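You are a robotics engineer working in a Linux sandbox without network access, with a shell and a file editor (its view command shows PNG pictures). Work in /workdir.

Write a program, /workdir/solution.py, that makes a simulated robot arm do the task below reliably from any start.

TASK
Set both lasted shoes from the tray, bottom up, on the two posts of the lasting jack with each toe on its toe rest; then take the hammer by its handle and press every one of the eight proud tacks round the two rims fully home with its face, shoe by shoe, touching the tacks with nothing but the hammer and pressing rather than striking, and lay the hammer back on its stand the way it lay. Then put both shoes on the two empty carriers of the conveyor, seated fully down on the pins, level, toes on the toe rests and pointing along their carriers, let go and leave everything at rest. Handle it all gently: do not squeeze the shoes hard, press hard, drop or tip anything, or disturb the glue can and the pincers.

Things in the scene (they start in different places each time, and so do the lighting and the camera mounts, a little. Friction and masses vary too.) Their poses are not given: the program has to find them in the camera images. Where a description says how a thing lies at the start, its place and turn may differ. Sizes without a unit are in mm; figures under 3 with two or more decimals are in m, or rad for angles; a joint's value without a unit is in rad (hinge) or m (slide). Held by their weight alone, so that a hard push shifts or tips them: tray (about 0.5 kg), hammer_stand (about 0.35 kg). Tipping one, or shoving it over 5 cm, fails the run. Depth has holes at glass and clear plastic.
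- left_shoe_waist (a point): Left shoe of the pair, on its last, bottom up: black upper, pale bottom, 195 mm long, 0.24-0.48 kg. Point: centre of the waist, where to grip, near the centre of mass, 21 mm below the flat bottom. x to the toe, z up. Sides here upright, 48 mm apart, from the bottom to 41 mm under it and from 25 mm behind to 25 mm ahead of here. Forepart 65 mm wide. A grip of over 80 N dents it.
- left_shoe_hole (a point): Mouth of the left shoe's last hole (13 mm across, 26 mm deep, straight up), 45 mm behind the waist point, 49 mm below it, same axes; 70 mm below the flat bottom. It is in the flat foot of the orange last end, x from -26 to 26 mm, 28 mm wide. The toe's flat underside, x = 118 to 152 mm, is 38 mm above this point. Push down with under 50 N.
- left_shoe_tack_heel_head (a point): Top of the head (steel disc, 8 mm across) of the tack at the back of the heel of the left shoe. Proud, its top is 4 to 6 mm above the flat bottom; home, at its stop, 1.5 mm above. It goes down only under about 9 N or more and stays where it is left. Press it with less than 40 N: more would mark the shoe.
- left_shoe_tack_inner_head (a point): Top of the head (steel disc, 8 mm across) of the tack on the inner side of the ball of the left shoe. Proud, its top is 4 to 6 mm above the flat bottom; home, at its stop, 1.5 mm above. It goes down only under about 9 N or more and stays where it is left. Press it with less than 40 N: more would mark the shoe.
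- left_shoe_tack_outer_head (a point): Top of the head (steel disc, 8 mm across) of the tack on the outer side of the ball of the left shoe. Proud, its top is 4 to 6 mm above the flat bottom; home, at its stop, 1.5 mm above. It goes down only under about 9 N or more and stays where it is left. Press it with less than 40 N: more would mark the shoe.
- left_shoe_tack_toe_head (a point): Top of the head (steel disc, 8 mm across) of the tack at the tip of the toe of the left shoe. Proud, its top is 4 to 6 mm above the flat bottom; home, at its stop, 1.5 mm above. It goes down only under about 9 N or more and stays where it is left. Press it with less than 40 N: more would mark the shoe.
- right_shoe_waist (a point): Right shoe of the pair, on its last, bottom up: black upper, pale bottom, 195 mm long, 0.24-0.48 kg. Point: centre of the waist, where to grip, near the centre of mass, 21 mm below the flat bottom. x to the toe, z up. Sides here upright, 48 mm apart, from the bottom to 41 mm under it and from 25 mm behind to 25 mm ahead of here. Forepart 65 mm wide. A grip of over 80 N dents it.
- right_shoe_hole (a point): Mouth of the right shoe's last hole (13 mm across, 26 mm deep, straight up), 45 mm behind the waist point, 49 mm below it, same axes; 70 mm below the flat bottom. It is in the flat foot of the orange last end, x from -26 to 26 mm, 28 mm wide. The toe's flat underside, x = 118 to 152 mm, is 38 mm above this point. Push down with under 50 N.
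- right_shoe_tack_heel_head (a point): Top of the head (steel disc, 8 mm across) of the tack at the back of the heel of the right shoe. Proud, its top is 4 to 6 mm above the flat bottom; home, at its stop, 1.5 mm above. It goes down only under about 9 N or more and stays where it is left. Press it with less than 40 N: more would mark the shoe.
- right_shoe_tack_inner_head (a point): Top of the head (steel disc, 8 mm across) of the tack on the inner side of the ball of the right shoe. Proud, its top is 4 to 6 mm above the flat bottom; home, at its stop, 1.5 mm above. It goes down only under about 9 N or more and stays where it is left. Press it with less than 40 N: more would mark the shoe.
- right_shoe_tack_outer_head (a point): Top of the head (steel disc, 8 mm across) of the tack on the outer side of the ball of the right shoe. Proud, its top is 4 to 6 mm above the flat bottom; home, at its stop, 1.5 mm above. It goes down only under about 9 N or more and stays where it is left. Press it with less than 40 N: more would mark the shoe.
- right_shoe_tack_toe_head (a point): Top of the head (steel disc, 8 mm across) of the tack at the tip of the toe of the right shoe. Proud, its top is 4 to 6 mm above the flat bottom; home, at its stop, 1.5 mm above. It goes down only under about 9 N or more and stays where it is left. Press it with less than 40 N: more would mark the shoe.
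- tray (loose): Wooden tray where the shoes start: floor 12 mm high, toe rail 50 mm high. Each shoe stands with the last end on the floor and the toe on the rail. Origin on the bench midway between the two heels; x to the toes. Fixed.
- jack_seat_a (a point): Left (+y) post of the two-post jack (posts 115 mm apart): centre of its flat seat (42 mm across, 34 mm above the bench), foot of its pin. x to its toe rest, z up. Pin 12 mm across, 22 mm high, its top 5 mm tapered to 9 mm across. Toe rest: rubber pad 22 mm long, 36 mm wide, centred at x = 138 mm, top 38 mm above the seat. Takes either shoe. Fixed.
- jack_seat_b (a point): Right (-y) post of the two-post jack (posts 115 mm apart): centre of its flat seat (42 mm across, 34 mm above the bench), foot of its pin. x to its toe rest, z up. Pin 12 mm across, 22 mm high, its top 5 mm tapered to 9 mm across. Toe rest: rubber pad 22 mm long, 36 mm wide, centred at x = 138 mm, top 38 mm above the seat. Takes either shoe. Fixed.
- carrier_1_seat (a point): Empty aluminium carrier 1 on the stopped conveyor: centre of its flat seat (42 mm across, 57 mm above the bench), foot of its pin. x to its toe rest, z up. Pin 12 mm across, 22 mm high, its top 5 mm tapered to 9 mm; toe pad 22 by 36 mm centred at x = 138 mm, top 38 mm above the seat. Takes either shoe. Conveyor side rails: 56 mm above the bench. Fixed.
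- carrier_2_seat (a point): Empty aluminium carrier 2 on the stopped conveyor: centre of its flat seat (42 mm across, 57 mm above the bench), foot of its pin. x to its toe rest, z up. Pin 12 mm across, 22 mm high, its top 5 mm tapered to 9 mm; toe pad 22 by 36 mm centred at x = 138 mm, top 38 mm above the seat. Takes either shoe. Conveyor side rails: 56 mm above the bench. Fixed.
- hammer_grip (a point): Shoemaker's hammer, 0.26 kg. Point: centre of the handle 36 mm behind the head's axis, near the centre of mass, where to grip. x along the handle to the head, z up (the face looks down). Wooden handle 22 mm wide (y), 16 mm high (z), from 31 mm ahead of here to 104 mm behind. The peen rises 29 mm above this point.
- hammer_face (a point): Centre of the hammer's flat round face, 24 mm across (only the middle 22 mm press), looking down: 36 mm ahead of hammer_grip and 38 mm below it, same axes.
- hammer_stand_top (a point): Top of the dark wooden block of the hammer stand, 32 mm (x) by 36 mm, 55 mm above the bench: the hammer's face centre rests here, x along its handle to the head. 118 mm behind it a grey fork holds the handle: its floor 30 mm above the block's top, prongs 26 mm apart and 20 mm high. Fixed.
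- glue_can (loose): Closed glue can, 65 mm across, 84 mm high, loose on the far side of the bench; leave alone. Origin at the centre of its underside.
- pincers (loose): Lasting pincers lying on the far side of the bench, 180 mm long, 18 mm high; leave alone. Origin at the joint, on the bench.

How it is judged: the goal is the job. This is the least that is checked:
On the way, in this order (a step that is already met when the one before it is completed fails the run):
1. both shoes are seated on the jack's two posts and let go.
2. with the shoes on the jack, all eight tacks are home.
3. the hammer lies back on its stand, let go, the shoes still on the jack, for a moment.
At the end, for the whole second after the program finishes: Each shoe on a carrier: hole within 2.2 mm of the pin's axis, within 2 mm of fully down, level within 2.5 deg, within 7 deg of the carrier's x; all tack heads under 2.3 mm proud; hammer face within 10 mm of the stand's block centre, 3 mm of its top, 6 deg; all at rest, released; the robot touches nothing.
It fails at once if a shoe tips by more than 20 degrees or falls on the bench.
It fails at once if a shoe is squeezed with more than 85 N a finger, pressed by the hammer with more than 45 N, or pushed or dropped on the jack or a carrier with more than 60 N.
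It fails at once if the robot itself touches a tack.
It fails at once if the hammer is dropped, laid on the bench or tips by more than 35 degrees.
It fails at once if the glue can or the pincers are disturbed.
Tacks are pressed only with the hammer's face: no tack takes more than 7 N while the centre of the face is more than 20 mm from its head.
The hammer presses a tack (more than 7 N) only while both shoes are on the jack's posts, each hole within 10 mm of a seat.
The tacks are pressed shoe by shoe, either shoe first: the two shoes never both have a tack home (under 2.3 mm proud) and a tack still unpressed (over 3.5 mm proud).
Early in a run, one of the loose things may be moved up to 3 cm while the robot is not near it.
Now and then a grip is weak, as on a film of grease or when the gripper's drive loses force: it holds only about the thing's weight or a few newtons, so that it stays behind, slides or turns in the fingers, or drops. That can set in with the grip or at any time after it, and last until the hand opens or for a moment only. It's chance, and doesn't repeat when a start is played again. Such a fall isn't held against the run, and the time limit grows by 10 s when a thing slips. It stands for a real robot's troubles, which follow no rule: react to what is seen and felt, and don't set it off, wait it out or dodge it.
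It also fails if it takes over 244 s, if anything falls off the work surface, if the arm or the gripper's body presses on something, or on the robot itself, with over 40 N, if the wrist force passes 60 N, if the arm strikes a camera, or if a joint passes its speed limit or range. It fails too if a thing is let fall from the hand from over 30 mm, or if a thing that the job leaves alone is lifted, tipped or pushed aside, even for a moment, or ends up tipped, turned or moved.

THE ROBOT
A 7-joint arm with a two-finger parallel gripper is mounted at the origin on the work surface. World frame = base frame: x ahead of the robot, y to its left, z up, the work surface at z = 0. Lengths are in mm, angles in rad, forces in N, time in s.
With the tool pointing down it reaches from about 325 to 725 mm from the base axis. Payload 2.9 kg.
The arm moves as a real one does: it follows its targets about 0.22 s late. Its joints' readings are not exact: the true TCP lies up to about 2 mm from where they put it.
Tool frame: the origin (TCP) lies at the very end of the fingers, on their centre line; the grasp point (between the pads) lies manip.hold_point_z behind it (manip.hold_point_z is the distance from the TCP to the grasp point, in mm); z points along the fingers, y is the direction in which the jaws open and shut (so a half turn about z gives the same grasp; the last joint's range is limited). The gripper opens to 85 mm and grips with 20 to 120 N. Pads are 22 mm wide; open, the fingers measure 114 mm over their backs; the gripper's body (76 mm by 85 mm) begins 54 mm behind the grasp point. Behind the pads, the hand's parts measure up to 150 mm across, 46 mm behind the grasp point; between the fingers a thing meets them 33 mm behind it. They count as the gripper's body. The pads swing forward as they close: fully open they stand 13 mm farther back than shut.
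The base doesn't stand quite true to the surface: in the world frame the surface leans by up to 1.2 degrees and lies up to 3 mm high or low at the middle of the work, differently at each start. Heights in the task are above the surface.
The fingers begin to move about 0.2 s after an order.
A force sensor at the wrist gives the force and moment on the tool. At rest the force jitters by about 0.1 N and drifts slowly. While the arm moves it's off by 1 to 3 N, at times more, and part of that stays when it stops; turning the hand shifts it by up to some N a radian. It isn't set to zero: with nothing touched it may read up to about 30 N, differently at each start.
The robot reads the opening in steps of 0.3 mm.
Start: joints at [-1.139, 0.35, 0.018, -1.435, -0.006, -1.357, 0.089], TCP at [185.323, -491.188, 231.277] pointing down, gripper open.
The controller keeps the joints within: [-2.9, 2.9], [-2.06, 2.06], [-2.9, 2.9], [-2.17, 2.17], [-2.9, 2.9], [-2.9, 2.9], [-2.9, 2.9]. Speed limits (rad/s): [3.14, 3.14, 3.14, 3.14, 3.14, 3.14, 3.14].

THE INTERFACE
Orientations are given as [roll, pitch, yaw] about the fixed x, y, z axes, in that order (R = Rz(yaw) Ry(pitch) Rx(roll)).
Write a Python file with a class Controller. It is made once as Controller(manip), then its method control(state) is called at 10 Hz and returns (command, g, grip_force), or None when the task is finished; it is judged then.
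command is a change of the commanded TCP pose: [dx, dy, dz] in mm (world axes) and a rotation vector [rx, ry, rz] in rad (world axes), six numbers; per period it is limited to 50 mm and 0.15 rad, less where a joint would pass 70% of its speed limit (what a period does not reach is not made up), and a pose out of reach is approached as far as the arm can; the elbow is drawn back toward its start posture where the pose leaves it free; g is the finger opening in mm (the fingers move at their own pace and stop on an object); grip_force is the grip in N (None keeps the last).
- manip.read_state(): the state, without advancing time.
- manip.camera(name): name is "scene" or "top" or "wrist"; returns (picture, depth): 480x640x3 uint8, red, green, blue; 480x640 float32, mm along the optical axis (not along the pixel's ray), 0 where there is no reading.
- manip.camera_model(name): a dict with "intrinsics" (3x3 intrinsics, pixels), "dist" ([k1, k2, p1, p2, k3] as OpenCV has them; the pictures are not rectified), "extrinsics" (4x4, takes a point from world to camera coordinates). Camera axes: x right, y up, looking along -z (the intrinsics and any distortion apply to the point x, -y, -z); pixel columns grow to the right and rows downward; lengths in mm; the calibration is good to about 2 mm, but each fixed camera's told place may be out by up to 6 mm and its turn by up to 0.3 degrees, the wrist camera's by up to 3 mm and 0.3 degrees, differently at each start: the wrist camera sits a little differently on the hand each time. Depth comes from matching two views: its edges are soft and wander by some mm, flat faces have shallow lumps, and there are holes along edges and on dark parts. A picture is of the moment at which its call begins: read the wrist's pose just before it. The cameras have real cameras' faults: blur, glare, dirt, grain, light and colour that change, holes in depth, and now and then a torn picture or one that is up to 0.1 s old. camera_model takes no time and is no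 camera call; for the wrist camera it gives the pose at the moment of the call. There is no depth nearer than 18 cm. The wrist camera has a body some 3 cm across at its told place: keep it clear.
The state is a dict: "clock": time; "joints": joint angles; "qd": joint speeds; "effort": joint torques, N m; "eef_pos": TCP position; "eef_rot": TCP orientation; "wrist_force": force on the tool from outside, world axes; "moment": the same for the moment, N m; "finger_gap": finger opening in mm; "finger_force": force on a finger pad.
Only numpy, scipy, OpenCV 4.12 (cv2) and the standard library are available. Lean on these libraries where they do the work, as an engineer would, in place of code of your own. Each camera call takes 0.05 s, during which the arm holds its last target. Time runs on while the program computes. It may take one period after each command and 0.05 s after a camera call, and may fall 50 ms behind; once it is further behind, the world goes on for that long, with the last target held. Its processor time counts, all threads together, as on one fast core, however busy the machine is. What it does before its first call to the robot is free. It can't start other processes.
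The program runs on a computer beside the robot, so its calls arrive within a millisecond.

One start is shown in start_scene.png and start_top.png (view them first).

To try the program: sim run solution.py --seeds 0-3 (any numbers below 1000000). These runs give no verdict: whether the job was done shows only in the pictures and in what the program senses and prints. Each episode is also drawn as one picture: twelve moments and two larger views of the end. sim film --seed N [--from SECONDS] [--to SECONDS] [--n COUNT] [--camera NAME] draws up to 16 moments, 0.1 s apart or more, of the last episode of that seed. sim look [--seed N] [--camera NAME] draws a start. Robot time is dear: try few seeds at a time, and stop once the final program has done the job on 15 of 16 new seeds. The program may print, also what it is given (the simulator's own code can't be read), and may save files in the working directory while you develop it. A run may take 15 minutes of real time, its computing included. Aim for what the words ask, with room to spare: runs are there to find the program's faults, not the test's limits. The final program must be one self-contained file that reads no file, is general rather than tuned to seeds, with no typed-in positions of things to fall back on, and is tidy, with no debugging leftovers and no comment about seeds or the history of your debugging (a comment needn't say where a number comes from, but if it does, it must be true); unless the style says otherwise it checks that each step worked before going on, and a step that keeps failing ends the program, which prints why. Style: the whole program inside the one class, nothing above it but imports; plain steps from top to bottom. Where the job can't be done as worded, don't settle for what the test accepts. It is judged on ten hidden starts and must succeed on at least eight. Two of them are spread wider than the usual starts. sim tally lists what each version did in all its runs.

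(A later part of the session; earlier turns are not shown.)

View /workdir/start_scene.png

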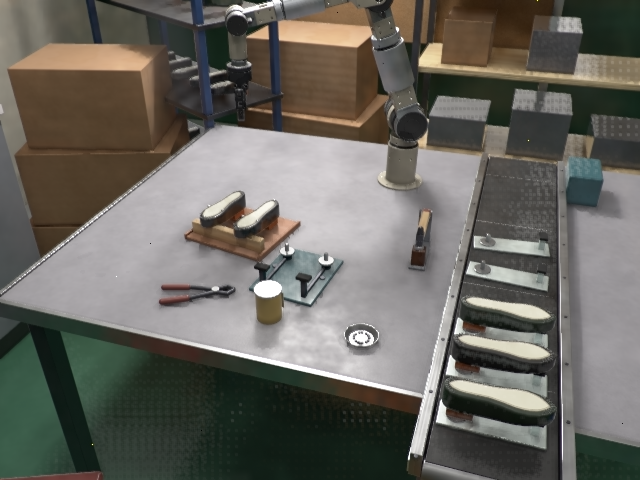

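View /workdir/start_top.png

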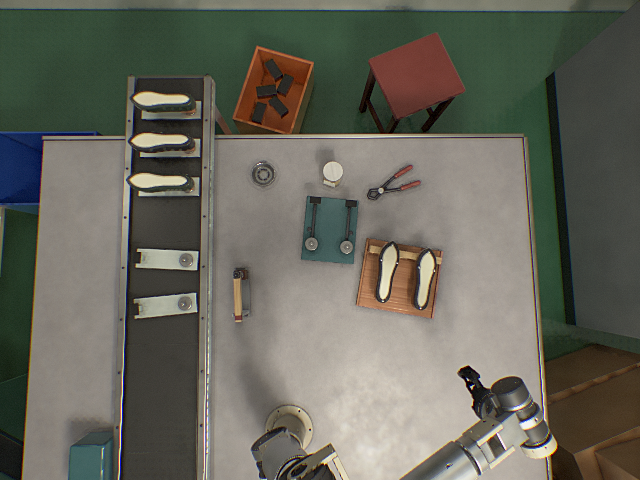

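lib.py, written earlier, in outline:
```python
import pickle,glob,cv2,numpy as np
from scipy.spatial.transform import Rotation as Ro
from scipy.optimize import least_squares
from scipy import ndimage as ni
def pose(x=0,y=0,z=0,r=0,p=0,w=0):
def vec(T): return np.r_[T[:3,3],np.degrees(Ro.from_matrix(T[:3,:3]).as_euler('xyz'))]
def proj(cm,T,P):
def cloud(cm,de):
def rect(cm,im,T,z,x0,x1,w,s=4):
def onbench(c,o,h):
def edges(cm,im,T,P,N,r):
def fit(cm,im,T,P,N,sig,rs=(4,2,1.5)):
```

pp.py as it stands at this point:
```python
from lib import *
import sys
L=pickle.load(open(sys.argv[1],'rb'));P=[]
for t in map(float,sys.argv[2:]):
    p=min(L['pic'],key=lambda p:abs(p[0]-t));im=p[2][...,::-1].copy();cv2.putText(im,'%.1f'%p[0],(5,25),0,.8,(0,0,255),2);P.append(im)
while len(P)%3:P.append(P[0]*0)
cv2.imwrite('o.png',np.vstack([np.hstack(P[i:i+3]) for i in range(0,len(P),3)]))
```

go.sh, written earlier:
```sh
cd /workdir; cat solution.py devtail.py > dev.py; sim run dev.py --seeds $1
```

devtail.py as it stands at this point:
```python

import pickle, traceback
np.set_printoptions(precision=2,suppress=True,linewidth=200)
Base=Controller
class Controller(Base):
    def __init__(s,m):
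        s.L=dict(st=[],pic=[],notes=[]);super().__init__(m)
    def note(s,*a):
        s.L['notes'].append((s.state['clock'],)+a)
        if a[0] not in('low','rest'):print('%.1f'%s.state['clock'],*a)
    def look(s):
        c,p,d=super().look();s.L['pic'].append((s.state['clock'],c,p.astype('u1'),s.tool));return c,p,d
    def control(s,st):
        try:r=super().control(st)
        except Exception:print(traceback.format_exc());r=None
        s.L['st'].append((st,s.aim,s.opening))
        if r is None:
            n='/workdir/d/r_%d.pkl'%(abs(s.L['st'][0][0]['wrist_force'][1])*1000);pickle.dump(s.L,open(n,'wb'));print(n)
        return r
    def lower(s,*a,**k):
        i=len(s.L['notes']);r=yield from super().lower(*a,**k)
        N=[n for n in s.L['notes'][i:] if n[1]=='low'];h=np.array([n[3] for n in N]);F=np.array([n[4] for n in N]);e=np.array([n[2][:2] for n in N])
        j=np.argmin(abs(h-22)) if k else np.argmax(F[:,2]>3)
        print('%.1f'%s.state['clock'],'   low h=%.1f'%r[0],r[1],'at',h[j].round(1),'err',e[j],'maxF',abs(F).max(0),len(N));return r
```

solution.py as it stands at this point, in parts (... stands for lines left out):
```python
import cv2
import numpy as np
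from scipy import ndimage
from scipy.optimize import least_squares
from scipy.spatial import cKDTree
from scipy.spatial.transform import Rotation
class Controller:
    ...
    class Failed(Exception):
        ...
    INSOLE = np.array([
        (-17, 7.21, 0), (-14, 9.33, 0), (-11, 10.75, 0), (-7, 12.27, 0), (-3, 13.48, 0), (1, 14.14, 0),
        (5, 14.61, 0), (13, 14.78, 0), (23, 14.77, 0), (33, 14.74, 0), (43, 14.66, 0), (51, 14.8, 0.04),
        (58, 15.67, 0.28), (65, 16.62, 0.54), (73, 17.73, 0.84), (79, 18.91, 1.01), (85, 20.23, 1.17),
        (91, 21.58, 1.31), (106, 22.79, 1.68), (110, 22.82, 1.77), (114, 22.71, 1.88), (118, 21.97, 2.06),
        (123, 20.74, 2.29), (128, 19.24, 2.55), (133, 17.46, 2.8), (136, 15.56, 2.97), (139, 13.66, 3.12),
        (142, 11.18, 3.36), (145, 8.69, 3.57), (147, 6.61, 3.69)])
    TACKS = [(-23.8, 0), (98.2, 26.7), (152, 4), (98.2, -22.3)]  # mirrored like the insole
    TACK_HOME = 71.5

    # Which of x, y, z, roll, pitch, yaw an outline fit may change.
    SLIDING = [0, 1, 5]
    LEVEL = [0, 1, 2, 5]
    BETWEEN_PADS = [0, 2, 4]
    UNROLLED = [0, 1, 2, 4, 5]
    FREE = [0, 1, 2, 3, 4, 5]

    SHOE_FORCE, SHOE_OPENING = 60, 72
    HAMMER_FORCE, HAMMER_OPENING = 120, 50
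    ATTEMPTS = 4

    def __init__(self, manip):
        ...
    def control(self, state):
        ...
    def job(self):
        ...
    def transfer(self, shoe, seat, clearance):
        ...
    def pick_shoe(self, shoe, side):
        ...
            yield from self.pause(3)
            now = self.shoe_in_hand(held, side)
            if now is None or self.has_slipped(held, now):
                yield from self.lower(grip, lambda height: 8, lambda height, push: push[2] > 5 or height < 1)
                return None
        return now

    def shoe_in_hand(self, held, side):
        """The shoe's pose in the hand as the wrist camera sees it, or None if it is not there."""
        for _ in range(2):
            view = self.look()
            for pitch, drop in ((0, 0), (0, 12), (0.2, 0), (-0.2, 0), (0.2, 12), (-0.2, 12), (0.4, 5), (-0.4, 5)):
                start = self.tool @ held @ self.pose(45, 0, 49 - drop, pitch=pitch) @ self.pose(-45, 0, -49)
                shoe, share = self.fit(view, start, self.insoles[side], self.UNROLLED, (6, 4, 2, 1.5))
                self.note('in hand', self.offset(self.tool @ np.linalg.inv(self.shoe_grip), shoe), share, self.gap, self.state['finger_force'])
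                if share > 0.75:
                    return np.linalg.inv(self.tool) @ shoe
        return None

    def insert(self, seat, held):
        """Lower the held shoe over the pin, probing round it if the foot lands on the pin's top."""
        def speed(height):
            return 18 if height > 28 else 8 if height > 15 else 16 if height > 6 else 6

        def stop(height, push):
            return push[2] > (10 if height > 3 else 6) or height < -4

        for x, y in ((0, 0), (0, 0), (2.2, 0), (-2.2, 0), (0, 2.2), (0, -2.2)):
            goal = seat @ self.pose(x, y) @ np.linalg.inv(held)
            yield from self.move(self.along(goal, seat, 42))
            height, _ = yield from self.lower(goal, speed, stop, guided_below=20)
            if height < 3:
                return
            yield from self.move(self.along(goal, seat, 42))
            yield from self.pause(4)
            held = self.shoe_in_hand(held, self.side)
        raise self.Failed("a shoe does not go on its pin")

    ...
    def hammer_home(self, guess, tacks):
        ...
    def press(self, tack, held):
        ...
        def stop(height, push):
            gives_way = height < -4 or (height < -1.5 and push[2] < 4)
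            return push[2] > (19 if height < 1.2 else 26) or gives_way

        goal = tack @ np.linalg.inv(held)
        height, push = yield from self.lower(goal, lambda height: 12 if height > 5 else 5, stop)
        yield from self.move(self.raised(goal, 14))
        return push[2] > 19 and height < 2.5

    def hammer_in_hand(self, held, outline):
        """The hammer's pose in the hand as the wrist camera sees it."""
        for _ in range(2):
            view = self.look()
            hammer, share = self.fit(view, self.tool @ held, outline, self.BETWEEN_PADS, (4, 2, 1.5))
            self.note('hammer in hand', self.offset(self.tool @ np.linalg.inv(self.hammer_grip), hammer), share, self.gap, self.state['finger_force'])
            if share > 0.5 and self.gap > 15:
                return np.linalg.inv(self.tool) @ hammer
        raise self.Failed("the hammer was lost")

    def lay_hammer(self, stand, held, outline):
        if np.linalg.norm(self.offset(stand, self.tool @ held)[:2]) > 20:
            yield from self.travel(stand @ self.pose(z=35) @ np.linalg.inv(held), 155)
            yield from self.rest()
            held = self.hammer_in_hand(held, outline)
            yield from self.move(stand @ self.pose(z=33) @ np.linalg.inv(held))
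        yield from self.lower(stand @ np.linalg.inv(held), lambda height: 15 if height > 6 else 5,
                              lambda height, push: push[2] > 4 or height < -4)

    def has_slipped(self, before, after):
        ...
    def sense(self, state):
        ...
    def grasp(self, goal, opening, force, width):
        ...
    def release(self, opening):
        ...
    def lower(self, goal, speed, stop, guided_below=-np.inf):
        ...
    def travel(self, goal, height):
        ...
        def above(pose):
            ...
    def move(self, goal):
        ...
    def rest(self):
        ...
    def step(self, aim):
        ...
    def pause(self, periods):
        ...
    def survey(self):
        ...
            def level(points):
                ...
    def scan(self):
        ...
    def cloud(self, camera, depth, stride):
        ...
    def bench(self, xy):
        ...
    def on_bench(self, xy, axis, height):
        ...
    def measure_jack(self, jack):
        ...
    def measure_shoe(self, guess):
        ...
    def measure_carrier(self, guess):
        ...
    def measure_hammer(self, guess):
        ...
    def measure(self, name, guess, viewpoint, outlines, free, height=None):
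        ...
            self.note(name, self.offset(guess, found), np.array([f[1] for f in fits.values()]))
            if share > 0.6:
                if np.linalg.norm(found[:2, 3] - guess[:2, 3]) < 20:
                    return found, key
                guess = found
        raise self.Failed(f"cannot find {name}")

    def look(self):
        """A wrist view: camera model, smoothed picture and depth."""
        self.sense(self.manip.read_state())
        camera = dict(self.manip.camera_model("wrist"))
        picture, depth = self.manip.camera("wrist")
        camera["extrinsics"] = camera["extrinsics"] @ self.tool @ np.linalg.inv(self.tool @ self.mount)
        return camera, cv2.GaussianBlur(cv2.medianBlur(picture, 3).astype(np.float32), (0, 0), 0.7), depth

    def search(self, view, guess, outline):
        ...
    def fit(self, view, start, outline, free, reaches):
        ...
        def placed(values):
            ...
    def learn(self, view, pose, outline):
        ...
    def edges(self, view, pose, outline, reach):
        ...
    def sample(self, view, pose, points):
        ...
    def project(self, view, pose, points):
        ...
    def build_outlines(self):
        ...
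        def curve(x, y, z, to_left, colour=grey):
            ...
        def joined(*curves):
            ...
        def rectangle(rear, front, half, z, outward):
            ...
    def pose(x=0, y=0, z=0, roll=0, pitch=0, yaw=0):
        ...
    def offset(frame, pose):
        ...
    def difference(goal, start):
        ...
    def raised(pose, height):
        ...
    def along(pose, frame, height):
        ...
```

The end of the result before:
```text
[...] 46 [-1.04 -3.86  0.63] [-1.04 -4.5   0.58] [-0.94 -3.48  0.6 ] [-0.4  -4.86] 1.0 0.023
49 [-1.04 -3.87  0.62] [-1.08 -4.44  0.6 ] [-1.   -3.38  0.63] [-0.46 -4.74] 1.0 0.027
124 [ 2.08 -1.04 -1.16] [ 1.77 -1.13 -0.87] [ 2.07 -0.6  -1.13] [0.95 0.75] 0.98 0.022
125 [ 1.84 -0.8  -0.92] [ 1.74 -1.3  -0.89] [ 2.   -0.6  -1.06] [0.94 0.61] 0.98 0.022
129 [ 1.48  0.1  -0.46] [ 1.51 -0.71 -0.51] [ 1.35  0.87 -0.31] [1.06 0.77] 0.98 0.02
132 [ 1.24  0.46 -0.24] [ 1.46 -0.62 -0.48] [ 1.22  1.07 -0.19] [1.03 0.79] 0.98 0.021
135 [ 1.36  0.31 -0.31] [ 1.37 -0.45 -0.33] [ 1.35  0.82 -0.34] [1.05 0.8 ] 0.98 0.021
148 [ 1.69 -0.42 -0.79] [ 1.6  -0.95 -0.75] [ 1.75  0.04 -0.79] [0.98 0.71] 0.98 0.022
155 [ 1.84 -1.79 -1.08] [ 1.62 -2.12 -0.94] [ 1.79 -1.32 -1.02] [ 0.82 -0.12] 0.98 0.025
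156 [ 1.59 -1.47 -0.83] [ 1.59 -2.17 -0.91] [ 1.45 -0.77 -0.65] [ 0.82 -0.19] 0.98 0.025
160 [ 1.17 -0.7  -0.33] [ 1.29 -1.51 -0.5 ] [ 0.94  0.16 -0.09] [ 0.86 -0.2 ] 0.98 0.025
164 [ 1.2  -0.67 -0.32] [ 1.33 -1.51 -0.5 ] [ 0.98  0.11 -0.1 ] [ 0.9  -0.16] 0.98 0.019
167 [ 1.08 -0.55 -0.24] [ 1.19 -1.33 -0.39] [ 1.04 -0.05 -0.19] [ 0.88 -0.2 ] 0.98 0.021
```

```bash
cd /workdir; python3 - <<'E'
s=open('solution.py').read()
def rep(a,b,n=1):
    global s
    assert s.count(a)>=1,a
    s=s.replace(a,b)
def between(a,b,new):
    global s
    i=s.index(a);j=s.index(b,i);s=s[:i]+new+s[j:]
between('    def shoe_in_hand','    def insert','''    def shoe_in_hand(self, held, side):
        return self.in_hand(held, self.insoles[side], 48, self.LEVEL, 2)

''')
between('    def hammer_in_hand','    def lay_hammer','''    def hammer_in_hand(self, held, outline):
        held = self.in_hand(held, outline, 22, self.SHIFTING, 4)
        if held is None:
            raise self.Failed("the hammer was lost")
        return held

''')
rep('    BETWEEN_PADS = [0, 2, 4]\n','    SHIFTING = [0, 2]\n')
rep('    def look(self):','''    def in_hand(self, held, outline, width, free, pitch_noise):
        """A held thing's pose in the hand, last known as `held`; None if it is no longer there.

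        Pitch is hard to see from above, so it is only believed to have changed beyond `pitch_noise`.
        """
        for _ in range(2):
            view = self.look()
            if abs(self.gap - width) > 6:
                return None
            last = self.tool @ held
            pivot = self.tool @ self.pose(z=-self.manip.hold_point_z)
            fits = [self.fit(view, last, outline, free + [4], (2, 1.5, 1))]
            for drop, pitch in ((0, 0), (8, 0), (0, 0.2), (0, -0.2), (16, 0), (10, 0.2), (10, -0.2), (5, 0.4), (5, -0.4)):
                if fits[-1][1] > 0.9:
                    break
                start = self.raised(pivot @ self.pose(pitch=pitch) @ np.linalg.inv(pivot) @ last, -drop)
                fits.append(self.fit(view, start, outline, sorted({0, 2, 4}), (4, 2.5, 1.5, 1)))
            found, share = max(fits, key=lambda fit: fit[1])
            self.note('in hand', self.offset(last, found), round(share,2), len(fits), round(self.gap,1), round(self.state['finger_force']))
            if share > 0.7:
                pitch = self.offset(last, found)[4]
                if abs(pitch) < pitch_noise:
                    start = found @ self.pose(*outline[0].mean(axis=0), pitch=-np.radians(pitch)) @ self.pose(*-outline[0].mean(axis=0))
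                    found, _ = self.fit(view, start, outline, free, (1.5, 1))
                return np.linalg.inv(self.tool) @ found
        return None

    def look(self):''')
rep('gives_way = height < -4 or (height < -1.5 and push[2] < 4)','gives_way = height < -1.5 and push[2] < -4 * (height + 1)')
open('solution.py','w').write(s)
E
python3 - <<'E'
s=open('/workdir/devtail.py').read()
s=s.replace("        if a[0] not in('low','rest'):print","""        if a[0]=='in hand' and a[2]>.9 and abs(a[1][:3]).max()<2 and abs(a[1][4])<2:return
        if a[0] in('a shoe','the jack','a carrier','the hammer') and a[2].max()>.8 and abs(a[1][:2]).max()<15:return
        if a[0] not in('low','rest'):print""")
s=s.replace("        print('%.1f'%s.state['clock'],'   low","        if abs(F).max()>2:print('%.1f'%s.state['clock'],'   low")
s=s.replace("""r[0],r[1],'at',h[j].round(1),'err',e[j],'maxF',abs(F).max(0),len(N))""","""r[0],'at',h[j].round(1),'err',e[j],'maxF',abs(F).max(0).round(1),len(N))""").replace(";return r\n","\n        return r\n") 
s=s.replace("        s.L['st'].append","        if 5<st['finger_force']<.7*s.grip_force and s.opening==0 and s.L['st'][-1][0]['finger_force']>.8*s.grip_force:print('%.1f FORCE DIP'%st['clock'],st['finger_force'])\n        s.L['st'].append")
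open('/workdir/devtail.py','w').write(s)
E
sh go.sh 2-5
```

```text
seed 2: ran (144.14 s, 0.44 s of it while the program computed)
  peaks (forces smoothed over 0.04 s; joint_speed as a share of its limit): {'wrist_N': 19.71, 'joint_speed': 0.38}
  printed:
    0.0 survey 2 1 [ 2.36  3.6  12.34 12.73] [1.58 3.74]
    6.4 mount [ 2.85 -2.11]
    21.5    low h=0.6 at 22.3 err [-0.63  0.01] maxF [1.  0.6 6.4] 43
    23.9 seated [-0.51 -0.22  0.38  0.    0.35 -0.07]
    39.9    low h=0.4 at 21.7 err [-0.45 -0.03] maxF [2.  2.2 7.9] 44
    42.3 seated [-0.01 -0.09  0.18  0.    0.07  0.08]
    47.4 FORCE DIP 32.41404712200165
    49.0 in hand [-3.91  0.   -4.07 -0.    5.02 -0.  ] 0.91 1 19.9 119
    51.9    low h=1.5 at 1.6 err [ 0.22 -0.07] maxF [1.  1.  5.5] 29
    54.4 hammer back [ 0.5   0.2  -0.03  0.    0.   -0.12]
    64.7    low h=-2.2 at 3.2 err [ 0.63 -0.54] maxF [ 3.   0.8 19.6] 36
    66.3 in hand [ 2.05 -0.    0.35 -0.   -2.55 -0.  ] 1.0 1 20.1 118
    70.5    low h=-4.3 at 2.4 err [ 0.11 -0.55] maxF [ 4.1  1.5 19.6] 41
    71.9 in hand [-1.75  0.   -0.49 -0.    2.26 -0.  ] 1.0 1 20.1 118
    75.7    low h=-1.6 at 3.1 err [ 0.22 -0.15] maxF [ 4.8  0.6 20.2] 37
    77.0 in hand [-2.43  0.   -1.85  0.    2.81 -0.  ] 0.97 1 20.1 118
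    80.9    low h=-3.1 at 2.1 err [ 0.7  -0.53] maxF [ 3.7  1.  20.1] 38
    81.3 in hand [-2.03  0.   -0.61 -0.    2.41  0.  ] 0.94 1 20.1 119
    82.6 in hand [ 10.21  -0.     6.43   0.   -12.43  -0.  ] 0.91 1 20.1 118
    86.0 in hand [-11.46  -0.    -4.38  -0.    12.57  -0.  ] 1.0 1 20.1 118
    90.0    low h=0.2 at 0.3 err [ 0.32 -0.02] maxF [1.1 0.5 6.2] 33
    92.5 hammer back [ 1.02  0.2  -0.03  0.    0.   -0.06]
    99.4 in hand [  8.91  -0.01   5.59   0.   -10.84  -0.02] 0.85 10 20.1 119
    102.9 in hand [-9.4  -0.   -3.55 -0.   10.58 -0.  ] 1.0 1 20.1 119
    106.7    low h=0.4 at 0.4 err [ 0.56 -0.01] maxF [0.9 0.5 5.3] 32
    109.2 hammer back [ 0.61  0.12 -0.08  0.    0.   -0.22]
    116.1 in hand [  9.23   0.01   5.89  -0.01 -11.2    0.02] 0.88 10 20.1 119
    119.6 in hand [-10.51   0.    -3.99   0.    11.65   0.  ] 0.97 1 20.1 119
    123.4    low h=0.1 at 0.1 err [ 0.18 -0.05] maxF [0.9 0.6 5.1] 32
    125.9 hammer back [ 0.93  0.09 -0.06  0.    0.   -0.23]
    132.8 in hand [  9.63  -0.01   6.12  -0.   -11.74  -0.02] 0.85 10 20.1 119
    136.3 in hand [-10.7    0.    -4.03  -0.    11.86  -0.  ] 0.94 1 20.1 119
    140.2    low h=-0.1 at -0.1 err [ 0.51 -0.04] maxF [0.7 0.7 4.6] 33
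    142.7 hammer back [ 1.09  0.21 -0.04  0.    0.   -0.16]
    Stopped: the tacks could not be pressed and the hammer laid back
    /workdir/d/r_5132.pkl
seed 3: ran (145.36 s, 0.11 s of it while the program computed)
  peaks (forces smoothed over 0.04 s; joint_speed as a share of its limit): {'wrist_N': 21.37, 'joint_speed': 0.37}
  printed:
    0.0 survey 2 1 [ 1.45  2.15 12.41 12.83] [1.59 2.58]
    6.4 mount [ 0.57 -1.1 ]
    21.7    low h=1.1 at 22.2 err [-0.27  0.1 ] maxF [1.7 0.9 8.4] 42
    24.1 seated [-0.1  -0.59  0.94 -0.    0.11  0.03]
    39.8    low h=0.3 at 22.3 err [-0.2   0.04] maxF [2.  1.3 6.1] 43
    42.2 seated [-0.2  -0.19  0.33 -0.    0.02  0.02]
    51.5 in hand [ 2.71  0.    2.13  0.   -3.04 -0.  ] 1.0 1 19.9 118
    54.8    low h=-2.0 at 1.7 err [0.63 0.19] maxF [ 4.7  0.7 20.1] 33
    55.2 in hand [ 1.78  0.    1.36  0.   -2.09 -0.  ] 1.0 1 19.9 118
    60.3    low h=-4.0 at 2.0 err [0.06 0.07] maxF [ 5.   1.  19.2] 38
    61.7 in hand [-2.19  0.   -0.91  0.    2.71  0.  ] 1.0 1 19.9 118
    65.6    low h=-1.6 at 3.8 err [-0.19 -1.47] maxF [ 5.   0.6 19.3] 39
    66.0 in hand [-2.46 -0.   -1.17 -0.    2.85 -0.  ] 0.97 1 19.9 119
    67.0 in hand [-1.82  0.   -1.24  0.    2.18 -0.  ] 1.0 1 19.9 118
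    70.6    low h=-2.2 at 3.3 err [0.54 0.4 ] maxF [ 4.7  0.6 19.3] 36
    75.6    low h=-2.1 at 2.3 err [ 0.37 -0.65] maxF [ 4.3  1.3 19.7] 32
    81.0    low h=-3.2 at 2.3 err [-0.07 -0.3 ] maxF [ 5.5  1.6 19.5] 37
    86.3    low h=-1.9 at 3.6 err [ 0.01 -0.44] maxF [ 5.2  1.4 20.3] 39
    87.7 in hand [ 1.83  0.    0.76  0.   -2.18 -0.  ] 1.0 1 19.9 118
    91.3    low h=-2.7 at 1.6 err [ 0.41 -0.1 ] maxF [ 4.4  2.1 19.5] 36
    98.7    low h=-0.2 at -0.2 err [0.42 0.07] maxF [1.4 0.5 6.4] 34
    101.2 hammer back [ 0.86  0.53 -0.15 -0.    0.    0.04]
    104.3 a carrier [ 3.05  0.91 -1.51  0.    0.   -0.47] [0.72]
    122.1    low h=1.9 at 22.2 err [-0.31 -0.47] maxF [4.4 3.6 8.4] 40
    124.5 seated [ 0.52  0.08  1.79  0.   -0.24  0.  ]
    141.1    low h=1.6 at 22.3 err [-0.52 -0.49] maxF [3.9 3.8 7.3] 40
    143.5 seated [ 0.27  0.09  1.51  0.   -0.08 -0.02]
    /workdir/d/r_79.pkl
seed 4: ran (142.64 s, 0.09 s of it while the program computed)
  peaks (forces smoothed over 0.04 s; joint_speed as a share of its limit): {'wrist_N': 19.77, 'joint_speed': 0.38}
  printed:
    0.0 survey 2 1 [ 1.43  1.98 11.6  12.28] [2.62 5.29]
    6.4 mount [ 0.2  -1.22]
    17.3 in hand [ 1.26 -0.37 -2.28 -0.   -1.41  0.21] 0.97 1 47.3 64
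    21.8    low h=0.4 at 22.1 err [0.13 0.26] maxF [0.9 0.5 8.6] 43
    24.2 seated [ 0.32 -0.22 -0.29  0.   -0.3  -0.05]
    40.1    low h=0.4 at 22.1 err [0.08 0.16] maxF [ 2.9  0.7 10.4] 43
    42.5 seated [ 0.83 -0.05 -0.42  0.   -0.59  0.18]
    54.5    low h=-0.1 at 3.6 err [ 0.73 -0.16] maxF [ 3.4  0.9 19.5] 31
    59.6    low h=-2.1 at 3.5 err [ 0.01 -0.38] maxF [ 3.9  1.1 19.2] 34
    64.5    low h=-1.2 at 4.0 err [0.22 0.07] maxF [ 3.2  0.6 19.2] 35
    69.4    low h=-3.1 at 3.2 err [ 0.62 -0.21] maxF [ 4.   1.4 20.6] 35
    74.3    low h=-0.3 at 3.8 err [ 0.66 -0.71] maxF [ 2.9  0.8 20.6] 30
    79.7    low h=-4.1 at 2.4 err [-0.09 -0.03] maxF [ 3.8  1.5 20. ] 37
    84.8    low h=-1.8 at 2.8 err [-0.03 -0.33] maxF [ 3.6  1.2 19.8] 37
    89.7    low h=-2.8 at 2.5 err [ 0.4  -0.68] maxF [ 4.1  1.  20.8] 35
    96.8    low h=0.3 at 0.3 err [0.56 0.21] maxF [0.7 0.8 4.3] 32
    99.3 the hammer [0.74 0.45 0.   0.   0.   0.15] [0.79]
    99.3 hammer back [ 0.74  0.45 -0.05  0.    0.    0.15]
    102.1 a carrier [-0.87 -0.46  0.69  0.    0.   -0.01] [0.75]
    104.1 a carrier [ 0.21  3.23  1.39  0.    0.   -1.51] [0.68]
    111.3 in hand [ 2.58 -0.52 -2.41  0.   -1.85  0.32] 0.97 1 47.3 64
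    119.8    low h=1.7 at 22.1 err [-0.12 -0.55] maxF [1.6 1.6 6.9] 41
    122.2 seated [ 0.13 -0.36  1.14 -0.   -0.19  0.25]
    138.4    low h=0.1 at 22.1 err [-0.46 -0.55] maxF [4.1 3.7 8.9] 43
    140.8 seated [ 0.34 -0.01  0.36  0.   -0.16 -0.11]
    /workdir/d/r_1316.pkl
seed 5: ran (97.22 s, 0.47 s of it while the program computed)
  peaks (forces smoothed over 0.04 s; joint_speed as a share of its limit): {'wrist_N': 18.22, 'joint_speed': 0.38}
  printed:
    0.0 survey 2 1 [ 1.59  1.65 12.17 12.45] [1.53 2.17]
    6.7 mount [-1.28 -1.78]
    21.9    low h=0.9 at 22.2 err [-0.51  0.07] maxF [3.4 0.6 7.3] 42
    24.2 seated [ 0.07 -0.2   0.65  0.    0.04  0.04]
    40.0    low h=0.8 at 22.4 err [-0.38 -0.03] maxF [4.3 1.1 7.1] 42
    42.4 seated [ 0.33 -0.05  0.78  0.    0.05 -0.02]
    51.4 in hand [ 1.84  0.    1.81  0.   -2.01 -0.  ] 0.94 1 20.1 118
    54.8    low h=-0.5 at 3.6 err [ 0.77 -0.03] maxF [ 3.9  0.7 19.6] 34
    55.2 in hand [ 2.22 -0.    1.83 -0.   -2.59 -0.  ] 0.91 1 20.1 119
    56.5 in hand [-0.23 -0.31 -1.2  -0.    0.13 -0.  ] 0.88 10 20.1 118
    60.4    low h=-3.4 at 2.6 err [ 0.07 -0.63] maxF [ 4.7  1.  19.6] 38
    65.6    low h=-0.9 at 4.4 err [ 0.24 -0.02] maxF [ 3.5  0.5 19.4] 38
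    66.9 in hand [ 0.05 -0.28 -3.1  -0.   -0.54 -0.  ] 0.71 10 20.1 119
    70.0 in hand [ 0.61  0.    2.21  0.   -0.46 -0.  ] 0.91 1 20.1 118
    74.2    low h=-2.6 at -2.6 err [0.71 0.03] maxF [1.3 0.6 4.5] 40
    76.7 hammer back [ 1.33  0.77 -0.05  0.    0.    0.  ]
    83.1 in hand [ 3.56  0.01  2.01  0.01 -4.22  0.01] 0.74 10 20.1 119
    86.2 in hand [-2.78  0.   -1.27  0.    3.25 -0.  ] 0.91 1 20.1 119
    89.2    low h=3.4 at 3.6 err [0.52 0.01] maxF [0.8 0.6 4.9] 28
    91.6 hammer back [-2.96  0.15 -0.11  0.    0.   -0.06]
    94.4 FORCE DIP 23.58723610639572
    94.9 in hand [ 1.27 -0.   -0.57  0.   -0.95 -0.  ] 0.79 10 21.8 21
    Stopped: the hammer was lost
    /workdir/d/r_16496.pkl
seed 2 drawn, picture: /workdir/pics/film_16_2.png
seed 3 drawn, picture: /workdir/pics/film_16_3.png
seed 4 drawn, picture: /workdir/pics/film_16_4.png
seed 5 drawn, picture: /workdir/pics/film_16_5.png
4 run
```

```bash
cd /workdir; cat > pp.py <<'E'
from lib import *
import sys
P=[]
for a in sys.argv[1:]:
    if a.endswith('pkl'):L=pickle.load(open(a,'rb'));continue
    p=min(L['pic'],key=lambda p:abs(p[0]-float(a)));im=cv2.resize(p[2][170:,270:490,::-1],None,fx=1.45,fy=1.45);cv2.putText(im,'%.1f'%p[0],(5,25),0,.8,(0,0,255),2);P.append(im)
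while len(P)%6:P.append(P[0]*0)
cv2.imwrite('o.png',np.vstack([np.hstack(P[i:i+6]) for i in range(0,len(P),6)]))
E
python3 pp.py d/r_5132.pkl 47.3 48.2 49 58 77 82.6 d/r_16496.pkl 47.4 51.4 56.5 66.9 70 83.1 86.2 94.1 94.9 95.8 97 97.2
python3 -c "
from lib import *
L=pickle.load(open('d/r_16496.pkl','rb'))
for st,a,o in L['st']:
  if 93.3<st['clock']:print('%.1f'%st['clock'],st['eef_pos'],st['wrist_force'],st['moment'],round(st['finger_gap'],1),round(st['finger_force']))
L=pickle.load(open('d/r_5132.pkl','rb'))
for st,a,o in L['st']:
  if 46.5<st['clock']<49:print('%.1f'%st['clock'],st['eef_pos'],st['wrist_force'],st['moment'],round(st['finger_gap'],1),round(st['finger_force']))
"
```

View /workdir/o.png

```text
93.4 [584.5  182.39  82.64] [  2.84 -16.98  -3.46] [-1.21 -0.04  0.02] 50.0 0
93.5 [584.53 182.29  80.62] [  2.93 -16.65  -3.27] [-1.2  -0.02  0.02] 50.0 0
93.6 [584.53 182.22  78.99] [  2.75 -16.92  -3.47] [-1.22 -0.03  0.01] 50.0 0
93.7 [584.57 182.11  78.33] [  2.99 -17.15  -3.46] [-1.23 -0.03  0.02] 50.0 0
93.8 [584.64 182.01  78.2 ] [  3.02 -17.16  -3.25] [-1.23 -0.04  0.02] 50.0 0
93.9 [584.68 181.91  78.17] [  2.92 -17.11  -3.27] [-1.23 -0.04  0.01] 36.7 0
94.0 [584.67 181.94  78.13] [  0.26 -14.22   1.91] [-1.02 -0.09  0.09] 21.8 8
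94.1 [584.93 182.08  78.48] [  2.94 -17.13   0.98] [-1.19 -0.22  0.04] 20.1 120
94.2 [584.92 182.07  78.46] [  3.99 -16.87   0.3 ] [-1.21 -0.34  0.03] 20.1 120
94.3 [584.94 182.08  78.47] [  4.05 -17.29   0.19] [-1.25 -0.36  0.01] 20.1 120
94.4 [584.45 182.08  77.92] [  3.4  -17.47  -1.17] [-1.28 -0.24  0.02] 21.5 24
94.5 [584.42 182.11  77.92] [  3.52 -17.49  -1.6 ] [-1.27 -0.24  0.01] 21.8 23
94.6 [583.16 181.77  77.59] [  3.76 -16.3   -0.97] [-1.12 -0.28  0.04] 21.8 23
94.7 [581.76 181.17  77.51] [  2.77 -17.08  -4.89] [-1.2   0.01  0.04] 21.8 23
94.8 [581.97 181.21  79.5 ] [  2.32 -17.54  -5.13] [-1.28  0.05  0.02] 21.8 22
94.9 [583.27 181.38  82.36] [  2.83 -16.93  -5.29] [-1.26  0.06  0.01] 21.8 21
95.2 [584.43 181.81  85.38] [  2.58 -17.    -5.21] [-1.25  0.06  0.01] 21.8 19
95.3 [584.55 181.97  86.81] [  2.49 -17.3   -5.34] [-1.24  0.06  0.03] 21.5 23
95.4 [584.67 181.96  90.14] [  2.52 -16.77  -5.58] [-1.22  0.06  0.02] 21.5 23
95.5 [584.7  182.05  95.3 ] [  3.01 -16.97  -5.38] [-1.23  0.05  0.02] 21.5 23
95.6 [584.8  182.   101.06] [  2.73 -16.76  -5.14] [-1.24  0.04  0.02] 21.2 23
95.7 [584.81 181.89 105.58] [  2.53 -16.97  -4.92] [-1.25  0.04  0.02] 19.9 23
95.8 [585.08 181.9  108.47] [  3.38 -17.26  -3.09] [-1.25 -0.03  0.01] 9.8 0
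95.9 [585.03 181.86 109.65] [  2.77 -16.82  -3.51] [-1.24 -0.03  0.02] 0.0 0
46.6 [669.05  65.13  78.56] [ -0.94  -5.53 -20.62] [0.35 0.1  0.  ] 50.0 0
46.7 [669.04  65.03  76.92] [ -0.84  -4.89 -20.52] [0.34 0.11 0.02] 50.0 0
46.8 [669.08  64.96  76.26] [ -0.93  -5.1  -20.11] [0.33 0.1  0.  ] 50.0 0
46.9 [669.14  64.86  76.15] [ -0.86  -4.98 -20.06] [0.34 0.1  0.02] 50.0 0
47.0 [669.13  64.76  76.09] [ -0.81  -5.02 -20.31] [0.33 0.1  0.01] 36.7 0
47.1 [669.05  64.71  76.02] [ -2.5   -9.72 -16.12] [0.46 0.18 0.05] 21.8 6
47.2 [669.3   64.75  76.33] [ -0.96  -5.46 -16.93] [ 0.35 -0.03  0.  ] 20.1 119
47.3 [669.31  64.73  76.33] [ -0.03  -5.61 -17.4 ] [ 0.3  -0.15 -0.  ] 20.1 119
47.4 [669.01  64.99  76.03] [ -0.95  -5.8  -18.33] [ 0.21  0.01 -0.03] 21.5 32
47.5 [669.    64.98  76.  ] [ -1.09  -5.9  -17.09] [ 0.27 -0.02 -0.02] 21.5 30
47.6 [669.01  64.99  75.97] [ -0.73  -6.09 -17.03] [ 0.24 -0.09 -0.03] 21.5 30
47.7 [668.93  64.99  75.85] [ -0.08  -6.12 -17.64] [ 0.22 -0.15 -0.04] 21.5 30
47.8 [668.9   65.01  75.83] [ -0.17  -6.11 -17.32] [ 0.22 -0.16 -0.03] 21.5 30
47.9 [667.62  65.2   75.48] [  0.12  -5.57 -17.6 ] [ 0.33 -0.2  -0.01] 21.5 30
48.0 [666.39  65.27  75.43] [ -0.18  -5.18 -20.64] [0.33 0.04 0.  ] 21.5 30
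48.1 [665.91  65.28  76.13] [ -0.53  -5.52 -22.64] [0.32 0.22 0.01] 21.5 30
48.2 [667.12  65.36  79.01] [ -0.86  -5.17 -22.35] [0.35 0.17 0.04] 21.5 28
48.4 [667.89  65.07  81.66] [ -0.7   -4.93 -23.02] [0.34 0.27 0.02] 19.9 119
48.5 [668.18  65.03  84.03] [ -0.69  -5.02 -22.67] [0.35 0.28 0.01] 19.9 119
48.6 [668.44  64.97  88.73] [ -0.24  -5.08 -23.65] [0.35 0.27 0.01] 19.9 119
48.7 [668.71  64.95  95.21] [ -0.66  -3.47 -23.23] [0.36 0.26 0.01] 19.9 119
48.8 [668.89  64.9  100.88] [ -0.78  -4.71 -22.94] [0.33 0.25 0.02] 19.9 119
48.9 [668.78  64.85 103.98] [ -0.79  -4.78 -22.7 ] [0.35 0.26 0.01] 19.9 119
49.0 [668.57  64.72 105.16] [ -0.91  -4.6  -22.66] [0.35 0.26 0.01] 19.9 119
```

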